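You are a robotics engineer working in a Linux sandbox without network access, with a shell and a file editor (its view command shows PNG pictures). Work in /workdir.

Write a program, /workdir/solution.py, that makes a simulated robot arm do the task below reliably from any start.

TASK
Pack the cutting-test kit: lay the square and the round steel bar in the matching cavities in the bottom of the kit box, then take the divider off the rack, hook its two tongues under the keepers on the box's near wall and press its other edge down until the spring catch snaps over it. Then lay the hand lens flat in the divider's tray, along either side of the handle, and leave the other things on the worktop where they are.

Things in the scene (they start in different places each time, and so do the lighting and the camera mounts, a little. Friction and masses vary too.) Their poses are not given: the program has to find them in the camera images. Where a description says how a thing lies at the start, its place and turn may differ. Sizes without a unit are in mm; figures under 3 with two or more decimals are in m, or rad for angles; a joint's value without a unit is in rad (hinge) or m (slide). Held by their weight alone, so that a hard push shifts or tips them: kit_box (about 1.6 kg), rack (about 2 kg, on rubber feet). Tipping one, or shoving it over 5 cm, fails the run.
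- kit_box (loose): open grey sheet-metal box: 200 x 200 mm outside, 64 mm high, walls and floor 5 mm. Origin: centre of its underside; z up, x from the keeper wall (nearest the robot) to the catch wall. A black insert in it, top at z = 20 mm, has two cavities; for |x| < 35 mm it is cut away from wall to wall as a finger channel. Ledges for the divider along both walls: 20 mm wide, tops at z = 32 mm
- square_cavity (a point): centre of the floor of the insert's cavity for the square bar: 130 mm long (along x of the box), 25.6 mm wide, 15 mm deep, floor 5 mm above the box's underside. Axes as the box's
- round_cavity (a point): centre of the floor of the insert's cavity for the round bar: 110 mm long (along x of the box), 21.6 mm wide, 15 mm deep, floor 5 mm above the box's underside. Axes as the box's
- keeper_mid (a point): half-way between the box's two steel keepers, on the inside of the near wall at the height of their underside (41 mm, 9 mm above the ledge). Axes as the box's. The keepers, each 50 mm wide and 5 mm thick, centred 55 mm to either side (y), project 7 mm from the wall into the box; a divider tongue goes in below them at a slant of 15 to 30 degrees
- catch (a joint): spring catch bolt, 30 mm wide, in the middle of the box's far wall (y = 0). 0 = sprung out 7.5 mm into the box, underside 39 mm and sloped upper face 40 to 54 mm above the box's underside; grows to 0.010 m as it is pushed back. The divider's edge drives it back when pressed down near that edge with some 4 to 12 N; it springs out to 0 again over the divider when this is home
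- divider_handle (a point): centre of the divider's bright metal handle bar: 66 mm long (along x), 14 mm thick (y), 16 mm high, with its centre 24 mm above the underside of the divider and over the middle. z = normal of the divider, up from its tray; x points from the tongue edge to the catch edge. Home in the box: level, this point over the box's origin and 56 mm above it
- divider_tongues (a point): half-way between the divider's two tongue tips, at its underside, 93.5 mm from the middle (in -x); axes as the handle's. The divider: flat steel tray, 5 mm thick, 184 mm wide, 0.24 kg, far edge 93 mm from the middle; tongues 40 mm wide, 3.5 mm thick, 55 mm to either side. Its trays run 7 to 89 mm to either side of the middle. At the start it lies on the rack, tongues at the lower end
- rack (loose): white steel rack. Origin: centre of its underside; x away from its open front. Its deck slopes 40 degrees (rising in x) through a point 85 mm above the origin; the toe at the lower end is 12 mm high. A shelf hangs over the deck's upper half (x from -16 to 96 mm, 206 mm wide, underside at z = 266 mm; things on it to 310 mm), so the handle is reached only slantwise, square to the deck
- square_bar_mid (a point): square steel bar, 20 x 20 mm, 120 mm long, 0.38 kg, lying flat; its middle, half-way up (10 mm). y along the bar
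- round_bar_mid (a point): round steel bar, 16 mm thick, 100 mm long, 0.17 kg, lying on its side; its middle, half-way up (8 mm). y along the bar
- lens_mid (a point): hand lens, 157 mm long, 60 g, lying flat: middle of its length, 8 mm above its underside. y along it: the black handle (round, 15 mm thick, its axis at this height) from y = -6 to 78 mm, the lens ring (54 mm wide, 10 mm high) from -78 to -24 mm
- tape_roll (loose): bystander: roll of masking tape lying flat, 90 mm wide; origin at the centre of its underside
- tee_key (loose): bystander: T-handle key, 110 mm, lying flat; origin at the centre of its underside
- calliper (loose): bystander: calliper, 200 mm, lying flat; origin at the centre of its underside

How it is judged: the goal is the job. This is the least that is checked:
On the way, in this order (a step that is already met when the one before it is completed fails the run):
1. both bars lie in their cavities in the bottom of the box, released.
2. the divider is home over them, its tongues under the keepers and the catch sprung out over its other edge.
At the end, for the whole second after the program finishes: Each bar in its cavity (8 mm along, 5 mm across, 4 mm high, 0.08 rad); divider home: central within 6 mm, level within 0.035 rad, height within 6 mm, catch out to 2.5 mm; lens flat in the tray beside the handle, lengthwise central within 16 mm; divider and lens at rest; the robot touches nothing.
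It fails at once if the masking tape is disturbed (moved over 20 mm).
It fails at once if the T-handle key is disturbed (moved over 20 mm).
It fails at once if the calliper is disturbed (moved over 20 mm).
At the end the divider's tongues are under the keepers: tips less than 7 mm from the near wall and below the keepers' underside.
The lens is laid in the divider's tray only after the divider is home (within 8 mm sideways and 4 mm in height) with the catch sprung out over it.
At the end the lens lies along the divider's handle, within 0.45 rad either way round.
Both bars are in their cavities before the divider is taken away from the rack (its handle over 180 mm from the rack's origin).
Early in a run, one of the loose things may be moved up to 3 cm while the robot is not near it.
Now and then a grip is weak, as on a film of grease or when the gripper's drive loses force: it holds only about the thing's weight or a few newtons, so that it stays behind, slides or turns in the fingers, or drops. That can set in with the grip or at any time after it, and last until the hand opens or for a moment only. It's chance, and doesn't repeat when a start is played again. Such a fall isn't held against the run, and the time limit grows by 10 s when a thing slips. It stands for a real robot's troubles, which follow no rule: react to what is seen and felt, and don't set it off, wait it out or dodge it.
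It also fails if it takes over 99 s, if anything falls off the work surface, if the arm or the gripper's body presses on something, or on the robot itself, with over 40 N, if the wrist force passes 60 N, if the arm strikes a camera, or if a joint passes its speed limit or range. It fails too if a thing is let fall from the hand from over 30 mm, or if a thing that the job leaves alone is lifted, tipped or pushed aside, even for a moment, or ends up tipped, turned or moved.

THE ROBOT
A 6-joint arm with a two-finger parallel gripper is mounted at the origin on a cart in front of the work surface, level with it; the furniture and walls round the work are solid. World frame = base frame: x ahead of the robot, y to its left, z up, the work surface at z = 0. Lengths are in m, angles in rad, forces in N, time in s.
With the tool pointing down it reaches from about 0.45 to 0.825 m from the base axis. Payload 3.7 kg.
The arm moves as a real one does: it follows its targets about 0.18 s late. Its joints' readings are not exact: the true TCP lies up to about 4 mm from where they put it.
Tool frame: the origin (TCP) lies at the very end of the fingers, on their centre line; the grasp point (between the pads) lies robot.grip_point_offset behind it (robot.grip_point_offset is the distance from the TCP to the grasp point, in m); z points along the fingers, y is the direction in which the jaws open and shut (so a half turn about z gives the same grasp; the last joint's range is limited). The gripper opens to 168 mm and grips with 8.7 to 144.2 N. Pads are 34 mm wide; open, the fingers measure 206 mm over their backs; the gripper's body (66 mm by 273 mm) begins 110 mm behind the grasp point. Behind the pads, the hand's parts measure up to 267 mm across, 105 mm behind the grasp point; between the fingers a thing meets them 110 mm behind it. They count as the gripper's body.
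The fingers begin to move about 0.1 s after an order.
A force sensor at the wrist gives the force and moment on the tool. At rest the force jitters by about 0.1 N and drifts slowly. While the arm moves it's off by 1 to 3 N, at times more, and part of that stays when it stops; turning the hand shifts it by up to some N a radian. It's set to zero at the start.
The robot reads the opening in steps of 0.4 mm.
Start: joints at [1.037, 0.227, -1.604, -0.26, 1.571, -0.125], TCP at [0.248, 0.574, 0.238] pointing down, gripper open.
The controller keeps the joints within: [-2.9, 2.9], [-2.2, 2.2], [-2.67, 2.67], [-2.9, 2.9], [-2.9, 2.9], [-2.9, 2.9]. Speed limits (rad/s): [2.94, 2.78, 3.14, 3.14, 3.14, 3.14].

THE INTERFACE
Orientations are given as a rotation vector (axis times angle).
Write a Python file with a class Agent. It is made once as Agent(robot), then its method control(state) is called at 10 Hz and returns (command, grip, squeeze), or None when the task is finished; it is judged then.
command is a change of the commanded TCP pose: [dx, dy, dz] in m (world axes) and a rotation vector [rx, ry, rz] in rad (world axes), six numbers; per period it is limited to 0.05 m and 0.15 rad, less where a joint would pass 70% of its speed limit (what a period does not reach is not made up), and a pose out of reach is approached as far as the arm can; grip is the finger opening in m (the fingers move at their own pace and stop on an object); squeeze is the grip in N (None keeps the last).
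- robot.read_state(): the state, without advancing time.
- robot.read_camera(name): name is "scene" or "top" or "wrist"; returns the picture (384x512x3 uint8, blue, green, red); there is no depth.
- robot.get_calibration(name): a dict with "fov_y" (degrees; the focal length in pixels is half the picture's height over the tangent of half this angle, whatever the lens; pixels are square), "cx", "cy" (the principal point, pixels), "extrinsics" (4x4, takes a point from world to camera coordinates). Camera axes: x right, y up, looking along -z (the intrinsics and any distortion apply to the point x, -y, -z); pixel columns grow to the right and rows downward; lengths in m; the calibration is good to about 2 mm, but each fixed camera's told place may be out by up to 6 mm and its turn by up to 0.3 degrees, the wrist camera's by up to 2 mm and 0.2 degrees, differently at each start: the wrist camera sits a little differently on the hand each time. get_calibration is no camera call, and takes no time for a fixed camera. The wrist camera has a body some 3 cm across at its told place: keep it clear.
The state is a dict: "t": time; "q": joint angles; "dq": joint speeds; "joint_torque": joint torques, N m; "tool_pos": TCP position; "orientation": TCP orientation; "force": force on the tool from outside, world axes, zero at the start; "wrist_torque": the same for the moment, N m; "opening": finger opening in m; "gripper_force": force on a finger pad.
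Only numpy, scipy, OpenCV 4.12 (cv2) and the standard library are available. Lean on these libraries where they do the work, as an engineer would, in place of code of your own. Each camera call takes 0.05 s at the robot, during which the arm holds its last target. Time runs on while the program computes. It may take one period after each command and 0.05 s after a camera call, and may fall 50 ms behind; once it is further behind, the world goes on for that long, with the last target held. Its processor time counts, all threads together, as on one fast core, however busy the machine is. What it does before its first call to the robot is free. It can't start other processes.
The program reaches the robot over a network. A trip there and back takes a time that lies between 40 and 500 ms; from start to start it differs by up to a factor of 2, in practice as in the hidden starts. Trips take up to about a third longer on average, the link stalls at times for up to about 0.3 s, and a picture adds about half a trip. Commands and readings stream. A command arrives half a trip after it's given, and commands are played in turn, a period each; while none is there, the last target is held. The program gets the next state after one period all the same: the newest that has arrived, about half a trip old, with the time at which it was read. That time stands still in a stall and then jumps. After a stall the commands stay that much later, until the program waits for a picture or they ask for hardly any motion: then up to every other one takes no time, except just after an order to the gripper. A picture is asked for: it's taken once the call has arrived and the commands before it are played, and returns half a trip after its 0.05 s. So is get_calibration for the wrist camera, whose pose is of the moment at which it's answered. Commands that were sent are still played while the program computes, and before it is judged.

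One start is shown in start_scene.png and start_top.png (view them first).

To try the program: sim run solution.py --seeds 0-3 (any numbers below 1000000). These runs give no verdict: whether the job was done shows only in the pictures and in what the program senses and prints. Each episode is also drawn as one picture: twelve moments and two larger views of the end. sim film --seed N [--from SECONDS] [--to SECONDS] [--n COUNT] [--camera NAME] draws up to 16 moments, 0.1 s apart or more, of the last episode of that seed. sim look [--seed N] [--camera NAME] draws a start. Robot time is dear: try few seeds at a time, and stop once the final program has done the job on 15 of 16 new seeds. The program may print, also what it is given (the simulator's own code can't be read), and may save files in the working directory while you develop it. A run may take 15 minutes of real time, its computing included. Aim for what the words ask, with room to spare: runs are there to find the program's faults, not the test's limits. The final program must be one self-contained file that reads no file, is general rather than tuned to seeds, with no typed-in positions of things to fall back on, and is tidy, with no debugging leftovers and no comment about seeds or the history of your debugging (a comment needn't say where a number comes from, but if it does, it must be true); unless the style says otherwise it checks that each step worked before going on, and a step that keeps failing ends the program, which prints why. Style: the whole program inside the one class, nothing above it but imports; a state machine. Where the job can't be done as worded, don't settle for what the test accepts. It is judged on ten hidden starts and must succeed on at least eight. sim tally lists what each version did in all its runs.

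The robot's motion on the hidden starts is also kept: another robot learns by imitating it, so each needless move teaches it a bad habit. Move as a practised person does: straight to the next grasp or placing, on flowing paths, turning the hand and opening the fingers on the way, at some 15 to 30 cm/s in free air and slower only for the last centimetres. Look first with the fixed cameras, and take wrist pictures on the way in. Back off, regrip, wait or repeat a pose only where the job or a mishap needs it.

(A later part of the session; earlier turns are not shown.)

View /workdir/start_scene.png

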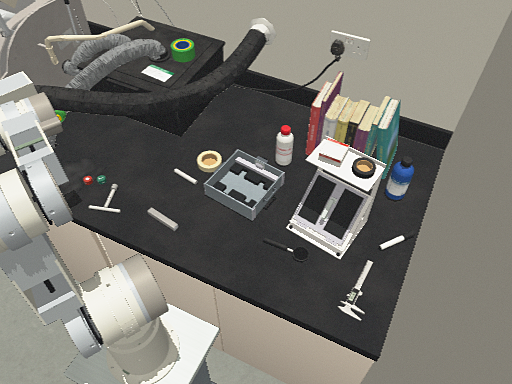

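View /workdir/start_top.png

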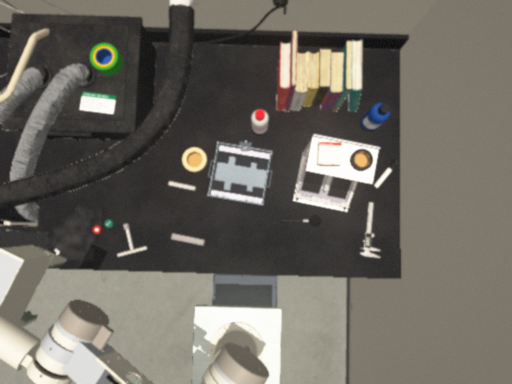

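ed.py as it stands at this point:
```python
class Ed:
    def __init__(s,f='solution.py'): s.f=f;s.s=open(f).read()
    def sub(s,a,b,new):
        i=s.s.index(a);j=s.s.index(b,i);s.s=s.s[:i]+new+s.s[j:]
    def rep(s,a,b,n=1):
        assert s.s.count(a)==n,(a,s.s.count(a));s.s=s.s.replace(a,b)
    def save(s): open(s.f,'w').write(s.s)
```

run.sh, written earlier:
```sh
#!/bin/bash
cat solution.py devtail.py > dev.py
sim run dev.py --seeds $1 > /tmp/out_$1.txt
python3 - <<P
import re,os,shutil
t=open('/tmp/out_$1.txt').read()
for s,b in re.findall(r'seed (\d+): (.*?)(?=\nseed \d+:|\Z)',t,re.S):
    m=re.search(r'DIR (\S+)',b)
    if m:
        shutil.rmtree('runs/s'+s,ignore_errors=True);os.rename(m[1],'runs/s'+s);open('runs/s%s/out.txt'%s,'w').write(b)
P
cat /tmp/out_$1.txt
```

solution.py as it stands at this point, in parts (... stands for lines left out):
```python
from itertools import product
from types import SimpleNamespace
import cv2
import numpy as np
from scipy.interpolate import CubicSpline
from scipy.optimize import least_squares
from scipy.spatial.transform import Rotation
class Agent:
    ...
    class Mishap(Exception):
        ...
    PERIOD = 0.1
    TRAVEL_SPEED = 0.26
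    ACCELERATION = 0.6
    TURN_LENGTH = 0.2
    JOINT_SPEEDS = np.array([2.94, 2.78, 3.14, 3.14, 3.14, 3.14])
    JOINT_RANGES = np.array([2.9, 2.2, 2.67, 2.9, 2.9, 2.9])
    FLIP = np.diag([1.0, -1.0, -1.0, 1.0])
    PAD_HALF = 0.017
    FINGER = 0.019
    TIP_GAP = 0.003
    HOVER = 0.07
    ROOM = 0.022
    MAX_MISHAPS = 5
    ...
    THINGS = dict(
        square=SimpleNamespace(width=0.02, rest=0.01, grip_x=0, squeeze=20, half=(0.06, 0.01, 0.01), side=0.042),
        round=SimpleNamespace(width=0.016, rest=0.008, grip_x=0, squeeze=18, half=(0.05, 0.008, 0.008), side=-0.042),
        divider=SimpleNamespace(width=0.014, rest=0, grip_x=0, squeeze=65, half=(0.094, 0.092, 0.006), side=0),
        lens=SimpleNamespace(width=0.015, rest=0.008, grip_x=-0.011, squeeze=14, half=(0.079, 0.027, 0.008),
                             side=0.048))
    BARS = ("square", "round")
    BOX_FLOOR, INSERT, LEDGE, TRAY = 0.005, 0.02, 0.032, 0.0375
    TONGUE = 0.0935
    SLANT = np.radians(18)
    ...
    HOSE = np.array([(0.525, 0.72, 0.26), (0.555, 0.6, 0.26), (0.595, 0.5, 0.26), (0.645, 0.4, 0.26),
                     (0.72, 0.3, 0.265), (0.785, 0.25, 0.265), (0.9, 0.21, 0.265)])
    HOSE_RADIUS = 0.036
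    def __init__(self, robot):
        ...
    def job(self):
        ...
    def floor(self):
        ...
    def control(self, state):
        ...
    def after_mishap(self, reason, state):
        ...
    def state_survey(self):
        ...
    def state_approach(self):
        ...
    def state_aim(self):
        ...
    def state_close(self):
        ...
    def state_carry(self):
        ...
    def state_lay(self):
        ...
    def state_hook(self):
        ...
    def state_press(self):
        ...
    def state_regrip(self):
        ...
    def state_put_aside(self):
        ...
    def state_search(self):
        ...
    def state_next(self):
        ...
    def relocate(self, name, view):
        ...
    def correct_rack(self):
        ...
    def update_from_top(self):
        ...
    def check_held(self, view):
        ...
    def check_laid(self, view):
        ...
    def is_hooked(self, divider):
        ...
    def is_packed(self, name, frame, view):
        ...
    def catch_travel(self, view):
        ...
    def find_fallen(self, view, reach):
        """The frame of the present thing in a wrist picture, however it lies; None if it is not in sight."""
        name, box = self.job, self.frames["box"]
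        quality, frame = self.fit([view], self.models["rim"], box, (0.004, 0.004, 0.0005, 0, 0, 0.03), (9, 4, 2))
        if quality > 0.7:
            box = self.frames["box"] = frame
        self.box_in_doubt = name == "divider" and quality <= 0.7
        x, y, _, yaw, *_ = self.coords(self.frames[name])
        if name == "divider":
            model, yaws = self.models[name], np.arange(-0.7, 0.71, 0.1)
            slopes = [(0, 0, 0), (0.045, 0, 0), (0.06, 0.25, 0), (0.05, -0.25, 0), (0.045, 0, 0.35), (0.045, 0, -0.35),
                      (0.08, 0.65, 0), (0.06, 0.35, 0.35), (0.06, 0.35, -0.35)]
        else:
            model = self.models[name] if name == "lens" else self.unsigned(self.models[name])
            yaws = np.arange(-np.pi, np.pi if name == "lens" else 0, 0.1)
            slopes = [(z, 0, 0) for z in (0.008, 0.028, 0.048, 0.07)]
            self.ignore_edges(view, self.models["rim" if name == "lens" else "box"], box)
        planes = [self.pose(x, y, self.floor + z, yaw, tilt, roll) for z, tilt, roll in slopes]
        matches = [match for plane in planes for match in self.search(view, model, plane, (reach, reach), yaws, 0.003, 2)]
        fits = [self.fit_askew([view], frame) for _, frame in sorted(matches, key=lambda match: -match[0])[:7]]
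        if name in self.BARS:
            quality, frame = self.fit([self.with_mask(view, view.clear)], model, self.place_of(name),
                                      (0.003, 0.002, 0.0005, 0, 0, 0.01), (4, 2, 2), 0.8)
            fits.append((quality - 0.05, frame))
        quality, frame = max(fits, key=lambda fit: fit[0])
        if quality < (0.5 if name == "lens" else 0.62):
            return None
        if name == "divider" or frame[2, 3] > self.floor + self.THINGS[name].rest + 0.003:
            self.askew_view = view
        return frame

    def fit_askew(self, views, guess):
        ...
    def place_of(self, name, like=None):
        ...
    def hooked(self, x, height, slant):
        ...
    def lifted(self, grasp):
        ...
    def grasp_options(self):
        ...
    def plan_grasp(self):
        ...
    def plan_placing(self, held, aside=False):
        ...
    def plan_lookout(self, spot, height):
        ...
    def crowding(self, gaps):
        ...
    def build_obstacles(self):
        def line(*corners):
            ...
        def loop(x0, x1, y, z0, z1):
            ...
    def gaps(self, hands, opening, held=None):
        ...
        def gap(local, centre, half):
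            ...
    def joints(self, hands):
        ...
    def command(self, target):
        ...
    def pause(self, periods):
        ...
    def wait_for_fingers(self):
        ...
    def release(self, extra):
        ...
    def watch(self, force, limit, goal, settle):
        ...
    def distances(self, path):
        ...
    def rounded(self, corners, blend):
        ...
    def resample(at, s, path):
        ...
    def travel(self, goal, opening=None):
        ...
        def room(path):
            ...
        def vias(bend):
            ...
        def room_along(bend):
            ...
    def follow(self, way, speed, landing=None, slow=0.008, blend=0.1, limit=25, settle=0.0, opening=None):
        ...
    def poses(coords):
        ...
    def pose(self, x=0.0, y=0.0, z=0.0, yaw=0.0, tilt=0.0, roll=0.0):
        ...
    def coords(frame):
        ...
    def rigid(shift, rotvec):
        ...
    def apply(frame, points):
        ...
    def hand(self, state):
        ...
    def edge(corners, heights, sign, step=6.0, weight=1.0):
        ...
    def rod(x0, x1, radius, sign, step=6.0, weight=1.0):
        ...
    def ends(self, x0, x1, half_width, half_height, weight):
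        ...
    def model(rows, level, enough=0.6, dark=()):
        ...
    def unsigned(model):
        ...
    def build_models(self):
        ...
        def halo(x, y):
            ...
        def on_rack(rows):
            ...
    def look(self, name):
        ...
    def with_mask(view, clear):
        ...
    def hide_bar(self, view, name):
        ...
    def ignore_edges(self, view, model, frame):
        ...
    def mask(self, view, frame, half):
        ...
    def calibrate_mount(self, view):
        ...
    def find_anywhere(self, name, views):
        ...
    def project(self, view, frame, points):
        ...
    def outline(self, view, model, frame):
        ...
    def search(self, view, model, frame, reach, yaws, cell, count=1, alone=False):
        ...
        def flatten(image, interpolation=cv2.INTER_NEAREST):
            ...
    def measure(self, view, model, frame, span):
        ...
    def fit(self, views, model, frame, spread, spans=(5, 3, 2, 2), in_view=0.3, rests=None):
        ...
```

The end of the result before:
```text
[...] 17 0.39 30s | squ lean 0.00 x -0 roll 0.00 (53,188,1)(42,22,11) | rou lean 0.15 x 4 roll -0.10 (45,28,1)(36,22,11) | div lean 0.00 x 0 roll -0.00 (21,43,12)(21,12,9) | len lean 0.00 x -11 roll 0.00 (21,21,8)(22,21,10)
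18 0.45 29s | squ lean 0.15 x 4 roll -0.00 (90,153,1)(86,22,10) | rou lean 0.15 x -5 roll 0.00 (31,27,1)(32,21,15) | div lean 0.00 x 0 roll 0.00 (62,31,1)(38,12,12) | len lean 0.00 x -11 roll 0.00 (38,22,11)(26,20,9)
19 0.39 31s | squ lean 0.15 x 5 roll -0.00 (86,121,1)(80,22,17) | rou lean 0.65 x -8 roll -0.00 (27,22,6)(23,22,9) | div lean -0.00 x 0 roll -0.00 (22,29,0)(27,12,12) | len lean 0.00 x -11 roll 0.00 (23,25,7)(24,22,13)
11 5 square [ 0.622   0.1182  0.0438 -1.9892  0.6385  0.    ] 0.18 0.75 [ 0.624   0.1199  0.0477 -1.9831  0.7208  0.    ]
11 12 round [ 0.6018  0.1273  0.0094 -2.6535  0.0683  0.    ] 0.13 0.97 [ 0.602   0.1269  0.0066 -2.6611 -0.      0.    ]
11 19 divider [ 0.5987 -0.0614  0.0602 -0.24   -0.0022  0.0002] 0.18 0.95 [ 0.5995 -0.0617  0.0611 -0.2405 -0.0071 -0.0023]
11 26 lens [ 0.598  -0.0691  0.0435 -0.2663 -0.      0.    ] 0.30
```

```bash
cd /workdir && python3 - <<'P'
from ed import Ed
e=Ed()
e.rep("matches = [match for plane in planes for match in","matches = [match for plane in planes\n                   for match in")
e.save()
P
md5sum solution.py; sim run solution.py --seeds 100-103 | tee /tmp/f1.txt
```

```text
90a75e46759877f01619120a3685b440  solution.py
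seed 100: ran (41.25 s, 0.44 s of it while the program computed)
  peaks (forces smoothed over 0.04 s; joint_speed as a share of its limit): {'wrist_N': 7.03, 'joint_speed': 0.41}
  printed:
    39.8 s: the kit is packed
seed 101: ran (42.43 s, 0.35 s of it while the program computed)
  peaks (forces smoothed over 0.04 s; joint_speed as a share of its limit): {'wrist_N': 11.84, 'joint_speed': 0.32}
  printed:
    41.0 s: the kit is packed
seed 102: ran (46.33 s, 0.44 s of it while the program computed)
  peaks (forces smoothed over 0.04 s; joint_speed as a share of its limit): {'wrist_N': 6.14, 'joint_speed': 0.44}
  printed:
    16.1 s: round: it has slipped out of the fingers
    44.9 s: the kit is packed
seed 103: ran (42.78 s, 0.58 s of it while the program computed)
  peaks (forces smoothed over 0.04 s; joint_speed as a share of its limit): {'wrist_N': 6.77, 'joint_speed': 0.37}
  printed:
    41.4 s: the kit is packed
seed 100 drawn, picture: /workdir/pics/film_50_100.png
seed 101 drawn, picture: /workdir/pics/film_50_101.png
seed 102 drawn, picture: /workdir/pics/film_50_102.png
seed 103 drawn, picture: /workdir/pics/film_50_103.png
4 run
```

View /workdir/pics/film_50_102.png

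```bash
cd /workdir && sim film --seed 102 --from 20 --to 46.3 --n 8 --camera wrist; sim film --help | head -20
```

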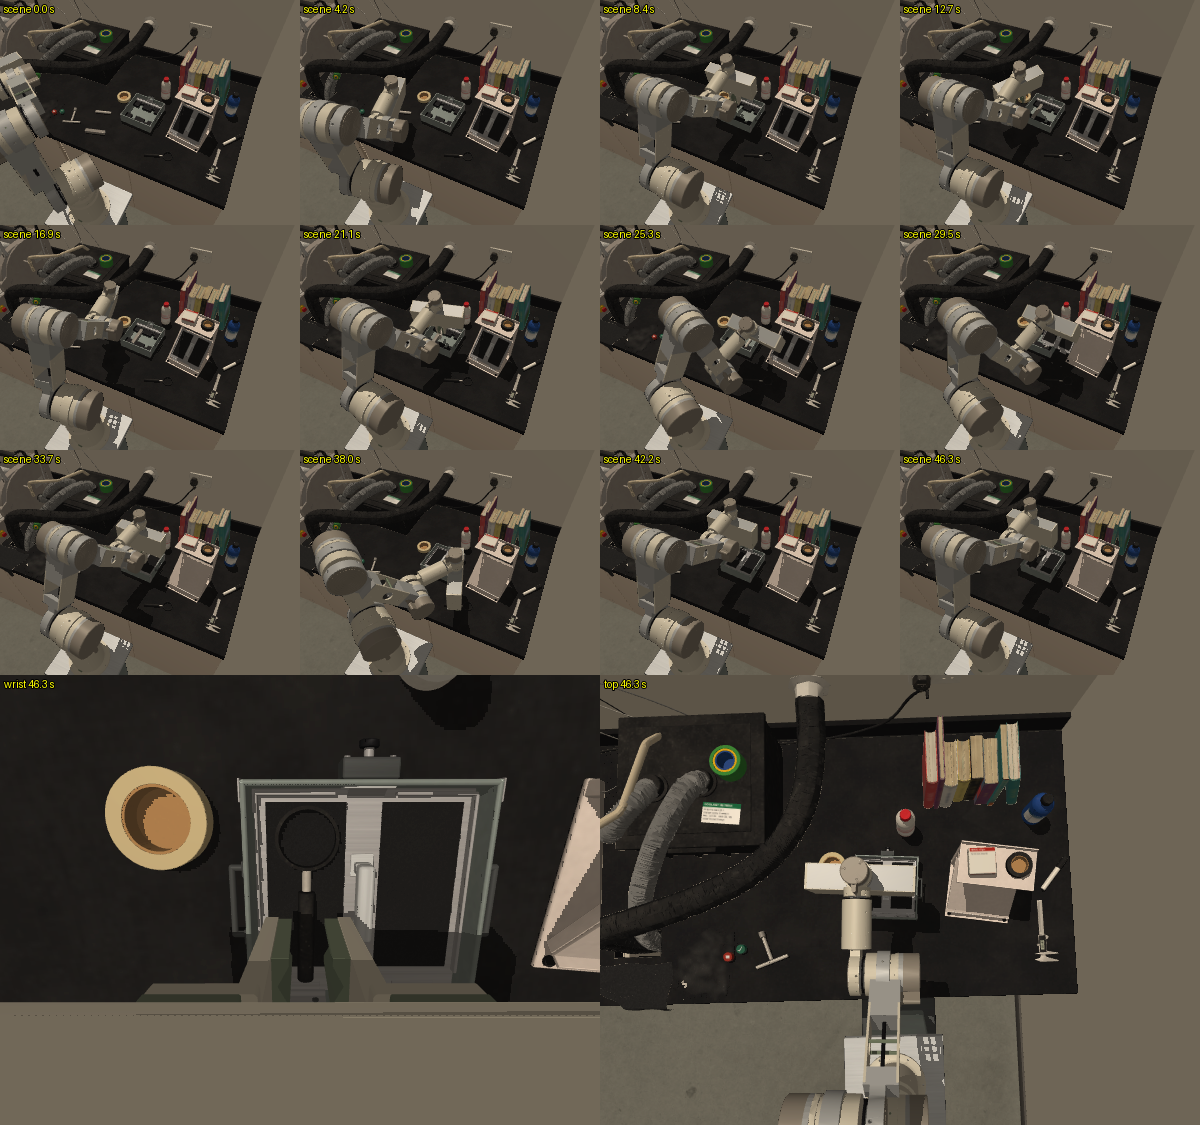

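```text
picture: /workdir/pics/part_0_102.png
usage: sim film [-h] [--seed SEED] [--from START] [--to STOP] [--n N]
                [--camera CAMERA]

options:
  -h, --help       show this help message and exit
  --seed SEED
  --from START
  --to STOP
  --n N
  --camera CAMERA
```

```bash
cd /workdir && sim run solution.py --seeds 104-109 | tee /tmp/f2.txt | grep -v drawn | sed 's/(forces smoothed.*limit)//'; python3 -c "
import cv2;print(cv2.imread('pics/part_0_102.png').shape)"; sim film --seed 102 --from 23 --to 25 --n 3 --camera wrist
```

```text
seed 104: ran (44.05 s, 0.56 s of it while the program computed)
  peaks : {'wrist_N': 7.12, 'joint_speed': 0.31}
  printed:
    24.4 s: divider: it has slipped out of the fingers
    42.7 s: the kit is packed
seed 105: ran (43.11 s, 0.51 s of it while the program computed)
  peaks : {'wrist_N': 7.37, 'joint_speed': 0.3}
  printed:
    41.7 s: the kit is packed
seed 106: stopped at 41.48 s: the force at the wrist passed 60 N (41.48 s, 0.63 s of it while the program computed)
  peaks : {'wrist_N': 60.07, 'joint_speed': 0.36}
  printed:
    30.2 s: divider: the catch has not snapped over it
    32.7 s: divider: it is not seated in the box
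seed 107: ran (42.48 s, 0.57 s of it while the program computed)
  peaks : {'wrist_N': 17.61, 'joint_speed': 0.52}
  printed:
    41.1 s: the kit is packed
seed 108: ran (43.07 s, 0.51 s of it while the program computed)
  peaks : {'wrist_N': 7.64, 'joint_speed': 0.28}
  printed:
    41.6 s: the kit is packed
seed 109: ran (22.92 s, 0.59 s of it while the program computed)
  peaks : {'wrist_N': 5.66, 'joint_speed': 0.33}
  printed:
    19.6 s: square: it does not seem to lie in its place
    21.4 s: giving up on the square: there is no room for the hand
6 run
(900, 1200, 3)
picture: /workdir/pics/part_1_102.png
```

```bash
cd /workdir && sim film --seed 106 --from 25.5 --to 41.4 --n 16 --camera wrist; sim film --seed 109 --from 12 --to 22.5 --n 16 --camera wrist; ls -t pics | head -4
```

```text
picture: /workdir/pics/part_2_106.png
picture: /workdir/pics/part_3_109.png
part_3_109.png
part_2_106.png
part_1_102.png
film_56_109.png
```

View /workdir/pics/part_2_106.png

View /workdir/pics/part_3_109.png

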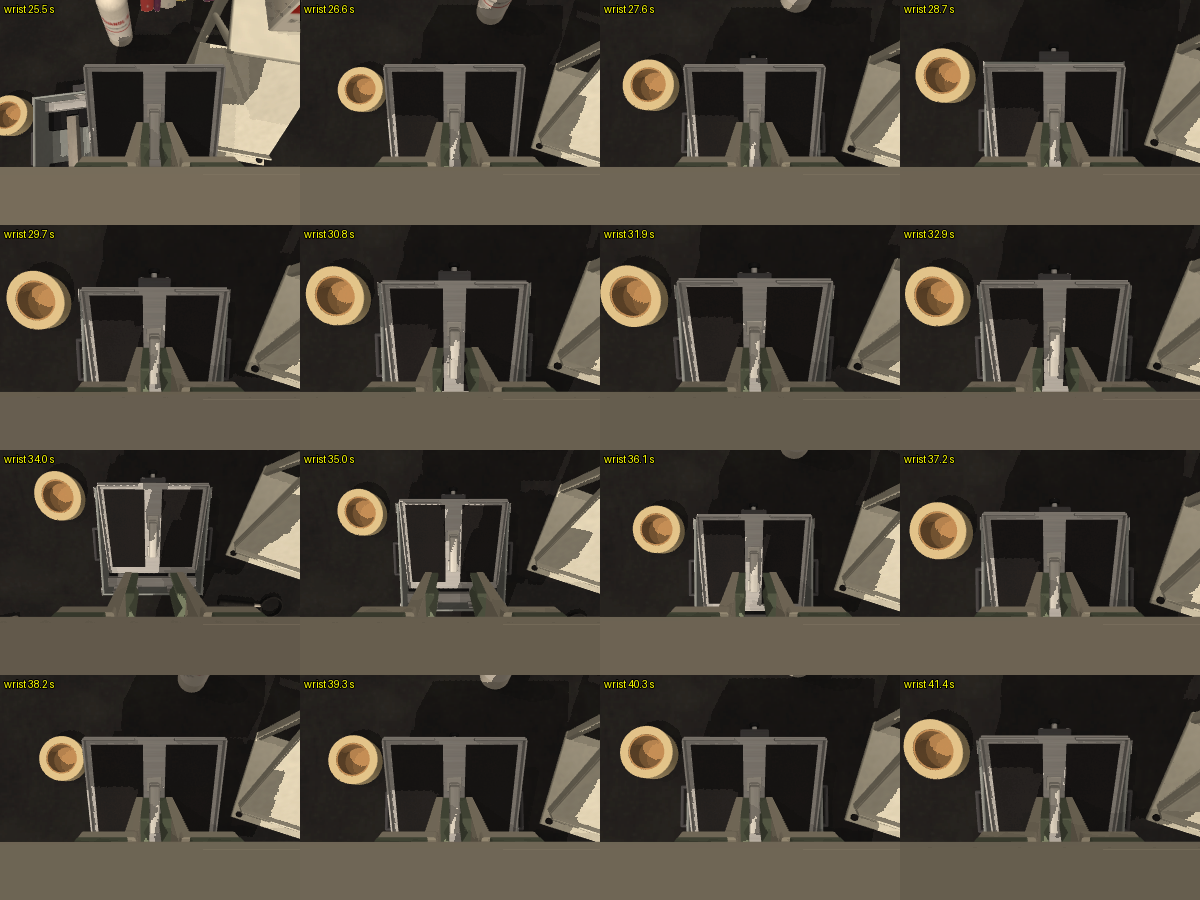

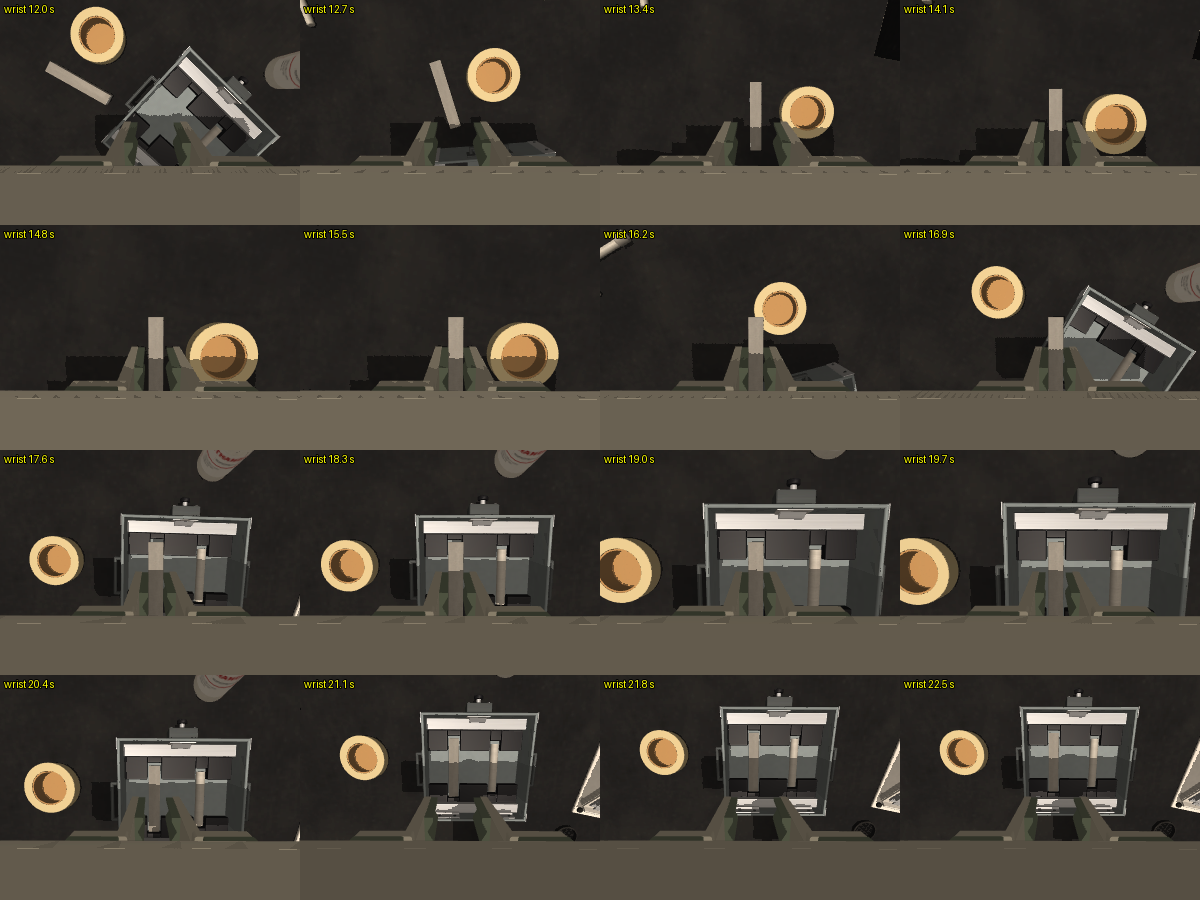

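```bash
cd /workdir && ./run.sh 106 | cut -c1-170; ./run.sh 109 | cut -c1-170
```

```text
seed 106: ran (46.34 s, 0.62 s of it while the program computed)
  peaks (forces smoothed over 0.04 s; joint_speed as a share of its limit): {'wrist_N': 7.6, 'joint_speed': 0.32}
  printed:
    DIR runs/220755039_3323
    0.0 approach ['round'] [ 0.2496  0.5712  0.2368  1.1681 -0.0001  0.0001] cpu 0.53
    3.4 aim ['round'] [0.4244 0.265  0.0748 2.0213 0.15   0.    ] cpu 0.00
       fit 3 ['round'] 1.00 [0.4219 0.2716 0.0083 2.0275 0.     0.    ] d [ 0.001  -0.0006  0.0013  0.0062  0.      0.    ]
       fit 3 ['round'] 0.60 [0.4366 0.2415 0.007  2.0276 0.     0.    ] d [ 0.     -0.0008 -0.      0.0063  0.      0.    ]
    5.0 close ['round'] [0.4199 0.2756 0.0058 2.0275 0.15   0.    ] cpu 0.00
       fit 4 ['rack'] 0.79 [ 0.5887 -0.2705  0.     -0.315   0.      0.    ] d [-0.0001 -0.0041  0.      0.0008  0.      0.    ]
       fit 4 ['box'] 1.00 [ 0.5735  0.0215  0.     -0.0124  0.      0.    ] d [ 0.0001 -0.0001  0.     -0.001   0.      0.    ]
    5.7 carry ['round'] [0.42   0.2753 0.0087 2.0275 0.15   0.    ] cpu 0.11
    8.6 lay ['round'] [ 0.5774 -0.0204  0.0945 -0.0115  0.15   -0.    ] cpu 0.00
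       fit 5 ['round'] 0.83 [ 0.5697 -0.0179  0.0976 -0.      0.0009  0.0002] d [-0.0027  0.0009  0.      0.0007 -0.0004  0.    ]
       fit 5 ['box'] 1.00 [ 0.5705  0.0251 -0.0017 -0.0043  0.      0.    ] d [-0.0005  0.0009 -0.002   0.0072  0.      0.    ]
       fit 5 ['box'] 0.45 [ 0.5706  0.0592 -0.0015 -0.0064  0.      0.    ] d [-0.0007  0.0025 -0.0017  0.0051  0.      0.    ]
       fit 6 ['box'] 0.87 [ 0.5714  0.0248 -0.0016 -0.0054  0.      0.    ] d [ 0.0009 -0.0004  0.0001 -0.0011  0.      0.    ]
       fit 6 ['round'] 0.65 [ 0.5754 -0.0164  0.0114  3.1405  0.      0.    ] d [-0.0043 -0.0009 -0.      0.0043  0.      0.    ]
    10.6 approach ['square'] [ 0.5748 -0.0169  0.0127 -0.0043  0.15   -0.    ] cpu 0.10
    13.4 aim ['square'] [0.5728 0.2686 0.076  1.0548 0.25   0.    ] cpu 0.00
       fit 7 ['square'] 1.00 [0.576  0.278  0.0093 1.0599 0.     0.    ] d [-0.0026 -0.0007  0.      0.0051  0.      0.    ]
       fit 7 ['square'] 0.67 [0.5614 0.2519 0.0093 1.0597 0.     0.    ] d [ 0.     -0.0008  0.      0.0049  0.      0.    ]
    14.9 close ['square'] [0.5797 0.2845 0.0075 1.0599 0.25   0.    ] cpu 0.00
       fit 8 ['rack'] 0.81 [ 0.589  -0.2703  0.     -0.315   0.      0.    ] d [ 0.0001 -0.0039  0.      0.0008  0.      0.    ]
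       fit 8 ['box'] 0.99 [ 0.5736  0.0217  0.     -0.0124  0.      0.    ] d [ 0.0002  0.0001  0.     -0.0009  0.      0.    ]
    15.4 carry ['square'] [0.5794 0.284  0.0104 1.0599 0.25   0.    ] cpu 0.10
    15.9 s: square: it has slipped out of the fingers
    15.9 approach ['square'] [0.5757 0.2583 0.0629 0.9627 0.2462 0.    ] cpu 0.01
    16.5 aim ['square'] [0.5712 0.2694 0.0753 1.0599 0.25   0.    ] cpu 0.00
       fit 9 ['square'] 1.00 [0.5743 0.2786 0.0093 1.0604 0.     0.    ] d [-0.0003 -0.0006  0.      0.0006  0.      0.    ]
       fit 9 ['square'] 0.65 [0.5585 0.2506 0.0093 1.06   0.     0.    ] d [ 0.     -0.0006  0.      0.0002  0.      0.    ]
    18.0 close ['square'] [0.5779 0.2851 0.0075 1.0604 0.25   0.    ] cpu 0.00
       fit 10 ['rack'] 0.83 [ 0.589  -0.2704  0.     -0.315   0.      0.    ] d [ 0.0001 -0.0039  0.      0.0008  0.      0.    ]
       fit 10 ['box'] 0.99 [ 0.5736  0.0217  0.     -0.013   0.      0.    ] d [ 0.0002  0.      0.     -0.0016  0.      0.    ]
    18.5 carry ['square'] [0.5777 0.2847 0.0105 1.0604 0.25   0.    ] cpu 0.12
    20.5 lay ['square'] [ 0.5778  0.0667  0.0956 -0.0054  0.25   -0.    ] cpu 0.00
       fit 11 ['square'] 0.96 [ 0.57    0.0687  0.0977  0.0038 -0.0003  0.    ] d [-0.0004  0.0002 -0.      0.     -0.0007 -0.    ]
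       fit 11 ['box'] 0.95 [ 0.5716  0.025  -0.0017 -0.0051  0.      0.    ] d [ 0.0003  0.0002 -0.001   0.0003  0.      0.    ]
       fit 11 ['box'] 0.38 [ 0.5715 -0.0077 -0.0016 -0.005   0.      0.    ] d [ 0.0003  0.     -0.001   0.0004  0.      0.    ]
       fit 12 ['box'] 0.93 [ 0.5715  0.0246 -0.0028 -0.006   0.      0.    ] d [-0.0001 -0.0004 -0.0011 -0.0009  0.      0.    ]
       fit 12 ['square'] 0.58 [ 0.575   0.0673  0.0122 -0.0057  0.      0.    ] d [0.0032 0.0007 0.     0.0003 0.     0.    ]
    22.6 approach ['divider'] [ 0.5794  0.067   0.0154 -0.0051  0.25   -0.    ] cpu 0.03
    25.2 aim ['divider'] [ 0.5339 -0.2518  0.1447 -0.3158  0.6981  0.    ] cpu 0.00
       fit 13 ['divider'] 1.00 [ 0.5881 -0.2678  0.0808 -0.3195  0.6929  0.0025] d [-0.0003 -0.0008 -0.0028 -0.0029 -0.0053  0.0001]
       fit 13 ['divider'] 0.73 [ 0.6179 -0.2776  0.1068 -0.3168  0.6939 -0.0016] d [ 0.0004 -0.0008 -0.0031 -0.0008 -0.0042 -0.0022]
       fit 13 ['shelf'] 0.90 [ 0.591  -0.2651 -0.0022 -0.3178  0.      0.    ] d [-0.0008  0.0033 -0.0013  0.0002  0.      0.    ]
    26.7 close ['divider'] [ 0.5805 -0.2653  0.0904 -0.3195  0.6929  0.0025] cpu 0.00
       fit 14 ['box'] 0.96 [ 0.5735  0.0225  0.     -0.0119  0.      0.    ] d [ 0.0001  0.0009  0.     -0.0004  0.      0.    ]
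    27.3 carry ['divider'] [ 0.5787 -0.2647  0.0927 -0.3195  0.6929  0.0025] cpu 0.12
    29.4 hook ['divider'] [ 0.5746  0.0245  0.118  -0.006   0.3142  0.    ] cpu 0.00
       fit 15 ['divider'] 1.00 [ 0.5788  0.0226  0.1068 -0.0089  0.3177 -0.0003] d [ 0.0001  0.0001 -0.0005  0.0001 -0.0001 -0.0001]
       fit 16 ['divider'] 1.00 [ 0.5696  0.0251  0.0592 -0.0048  0.2999 -0.0006] d [-0.0001 -0.     -0.0001  0.0006  0.0002 -0.0003]
    31.2 press ['divider'] [ 0.5645  0.0245  0.0689 -0.0062  0.2807  0.0001] cpu 0.01
       fit 17 ['rim'] 1.00 [ 0.5715  0.025  -0.0025 -0.0079  0.      0.    ] d [-0.      0.0004  0.0003 -0.0019  0.      0.    ]
       fit 17 ['divider'] 1.00 [ 0.5715  0.0248  0.0299 -0.0055 -0.0072  0.0044] d [ 0.     -0.0002  0.0004  0.0024 -0.0072  0.0044]
       fit 17 ['divider'] 1.00 [ 0.5716  0.0248  0.0299 -0.0053 -0.0056  0.0051] d [ 0.0004 -0.0002 -0.0052  0.0026 -0.0656  0.0053]
       fit 17 ['divider'] 0.55 [ 0.5746  0.0249  0.0353 -0.0048  0.1893  0.0039] d [ 0.0036 -0.     -0.0059  0.0031  0.0693  0.0043]
       catch -0.0010000000000000009
    33.9 approach ['lens'] [ 0.5712  0.0245  0.0467 -0.0067 -0.0281  0.0004] cpu 0.11
    36.7 aim ['lens'] [ 0.4149 -0.1969  0.074  -1.6618  0.      0.    ] cpu 0.00
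       fit 18 ['lens'] 0.70 [ 0.4094 -0.2064  0.0071 -1.657   0.      0.    ] d [-0.001   0.0004 -0.      0.0048  0.      0.    ]
       fit 18 ['lens'] 0.41 [ 0.4138 -0.156   0.0071 -1.6052  0.      0.    ] d [-0.0016  0.0004  0.     -0.0433  0.      0.    ]
    38.2 close ['lens'] [ 0.4103 -0.1955  0.0031 -1.657   0.      0.    ] cpu 0.00
    38.8 carry ['lens'] [ 0.4103 -0.1955  0.006  -1.657   0.      0.    ] cpu 0.11
    41.4 lay ['lens'] [ 0.5629  0.073   0.1    -0.0079  0.      0.    ] cpu 0.00
       fit 19 ['lens'] 0.74 [ 0.5738  0.0718  0.1034 -0.0169  0.0011 -0.0003] d [ 0.0005 -0.0001 -0.0009 -0.0007 -0.     -0.    ]
       fit 19 ['divider'] 1.00 [ 0.5714  0.0247  0.0285 -0.0083 -0.005   0.0016] d [-0.0001 -0.0001 -0.0014 -0.0028  0.0022 -0.0028]
       fit 19 ['divider'] 0.73 [ 0.5367  0.026   0.0315 -0.0088 -0.0086  0.0034] d [ 0.0001  0.001   0.0014 -0.0034 -0.0014 -0.001 ]
       fit 20 ['lens'] 0.52 [ 0.5739  0.073   0.0431 -3.1408  0.0008 -0.    ] d [-0.     -0.0001  0.0001  0.0086  0.0008 -0.    ]
    43.6 next [] [ 0.5629  0.073   0.0427 -0.0079  0.      0.    ] cpu 0.02
    44.9 s: the kit is packed
    44.9 done [] [ 0.5629  0.073   0.105  -0.0079  0.      0.    ] cpu 0.00
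seed 106 drawn, picture: /workdir/pics/film_57_106.png
1 run
seed 109: ran (27.47 s, 0.86 s of it while the program computed)
  peaks (forces smoothed over 0.04 s; joint_speed as a share of its limit): {'wrist_N': 5.67, 'joint_speed': 0.56}
  printed:
    DIR runs/220826602_3352
    0.0 approach ['round'] [ 0.2498  0.5713  0.2368  1.1649 -0.0001  0.0001] cpu 0.46
    3.3 aim ['round'] [0.464  0.2775 0.0748 1.58   0.15   0.    ] cpu 0.00
       fit 3 ['round'] 1.00 [0.4661 0.2898 0.008  1.5712 0.     0.    ] d [ 0.0013  0.0003  0.001  -0.0088  0.      0.    ]
       fit 3 ['round'] 0.55 [0.4661 0.256  0.007  1.5715 0.     0.    ] d [-0.      0.0006  0.     -0.0085  0.      0.    ]
    4.7 close ['round'] [0.4661 0.2943 0.0056 1.5712 0.15   0.    ] cpu 0.00
       fit 4 ['rack'] 0.97 [ 0.5789 -0.3526  0.     -0.2666  0.      0.    ] d [-0.0001  0.0004  0.     -0.0019  0.      0.    ]
       fit 4 ['box'] 0.91 [ 0.6276 -0.0034  0.     -0.0502  0.      0.    ] d [-0.     -0.0002  0.      0.0006  0.      0.    ]
    5.3 carry ['round'] [0.4661 0.2939 0.0085 1.5712 0.15   0.    ] cpu 0.09
    8.1 lay ['round'] [ 0.63   -0.0454  0.0945 -0.0508  0.15   -0.    ] cpu 0.00
       fit 5 ['round'] 0.65 [ 0.6235 -0.0432  0.0974 -0.0416  0.0006 -0.0001] d [-0.0013  0.0003 -0.      0.0005 -0.0004  0.    ]
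       fit 5 ['box'] 1.00 [ 0.6261  0.0057 -0.0018 -0.0443  0.      0.    ] d [ 0.0006 -0.0012 -0.0018  0.0064  0.      0.    ]
       fit 5 ['box'] 0.43 [ 0.628   0.0489 -0.0011 -0.0431  0.      0.    ] d [ 0.0003  0.0045 -0.0011  0.0077  0.      0.    ]
       fit 6 ['box'] 0.95 [ 0.6269  0.0056 -0.0018 -0.0475  0.      0.    ] d [ 0.0007 -0.     -0.0001 -0.0031  0.      0.    ]
       fit 6 ['round'] 0.62 [ 0.6292 -0.0357  0.0111  3.0997  0.      0.    ] d [-0.0042 -0.0008 -0.      0.0056  0.      0.    ]
    10.1 approach ['square'] [ 0.6288 -0.0365  0.0128 -0.0443  0.15   -0.    ] cpu 0.10
    13.0 aim ['square'] [0.5734 0.1963 0.0758 1.7503 0.15   0.    ] cpu 0.00
       fit 7 ['square'] 1.00 [0.5737 0.2078 0.009  1.7465 0.     0.    ] d [ 0.0003  0.0001 -0.0002 -0.0039  0.      0.    ]
       fit 7 ['square'] 0.60 [0.5799 0.1731 0.0091 1.7492 0.     0.    ] d [ 0.      0.0003  0.     -0.0012  0.      0.    ]
    14.5 close ['square'] [0.5729 0.2123 0.0055 1.7465 0.15   0.    ] cpu 0.00
       fit 8 ['rack'] 0.98 [ 0.5789 -0.3526  0.     -0.2662  0.      0.    ] d [-0.0001  0.0003  0.     -0.0015  0.      0.    ]
       fit 8 ['box'] 0.94 [ 0.6276 -0.0034  0.     -0.0483  0.      0.    ] d [-0.     -0.0001  0.      0.0024  0.      0.    ]
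    15.1 carry ['square'] [0.573  0.2119 0.0084 1.7465 0.15   0.    ] cpu 0.08
    17.5 lay ['square'] [ 0.6334  0.0474  0.0937 -0.0475  0.15    0.    ] cpu 0.00
       fit 9 ['square'] 0.89 [ 0.6279  0.0491  0.0979 -0.0344  0.0005  0.0002] d [-0.0007  0.0001 -0.      0.     -0.0008 -0.    ]
       fit 9 ['box'] 0.99 [ 0.6267  0.0056 -0.0027 -0.0445  0.      0.    ] d [-0.0002 -0.0001 -0.0018  0.0029  0.      0.    ]
       fit 9 ['box'] 0.47 [ 0.6283  0.0443 -0.0015 -0.0433  0.      0.    ] d [-0.0004  0.0037 -0.0005  0.0042  0.      0.    ]
       fit 10 ['box'] 1.00 [ 0.6272  0.0055 -0.0023 -0.046   0.      0.    ] d [ 0.0005 -0.      0.0004 -0.0015  0.      0.    ]
       fit 10 ['square'] 0.44 [0.6334 0.0478 0.0127 3.0984 0.     0.    ] d [-0.0042 -0.0005  0.      0.0028  0.      0.    ]
    19.6 s: square: it does not seem to lie in its place
    19.4 search ['square'] [ 0.6331  0.0473  0.0126 -0.0445  0.15    0.    ] cpu 0.02
       FOUND 11 [ 0.6244  0.0813  0.085   2.7455 -1.2219 -0.    ]
    21.2 approach ['square'] [ 0.5842  0.0501  0.15   -0.0491  0.0133  0.    ] cpu 0.24
    23.4 aim ['square'] [ 0.5827  0.0987  0.1535 -0.396   1.0219  0.    ] cpu 0.00
    23.7 s: square: it is not where it was expected
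    23.5 search ['square'] [ 0.5827  0.0987  0.1563 -0.396   1.0219  0.    ] cpu 0.06
       FOUND 13 [ 0.5462  0.0425  0.0382  1.5648 -0.1628  0.    ]
    25.9 s: giving up on the square: there is no room for the hand
    25.7 done ['square'] [ 0.5829  0.0986  0.15   -0.396   0.      0.    ] cpu 0.31
seed 109 drawn, picture: /workdir/pics/film_58_109.png
1 run
```

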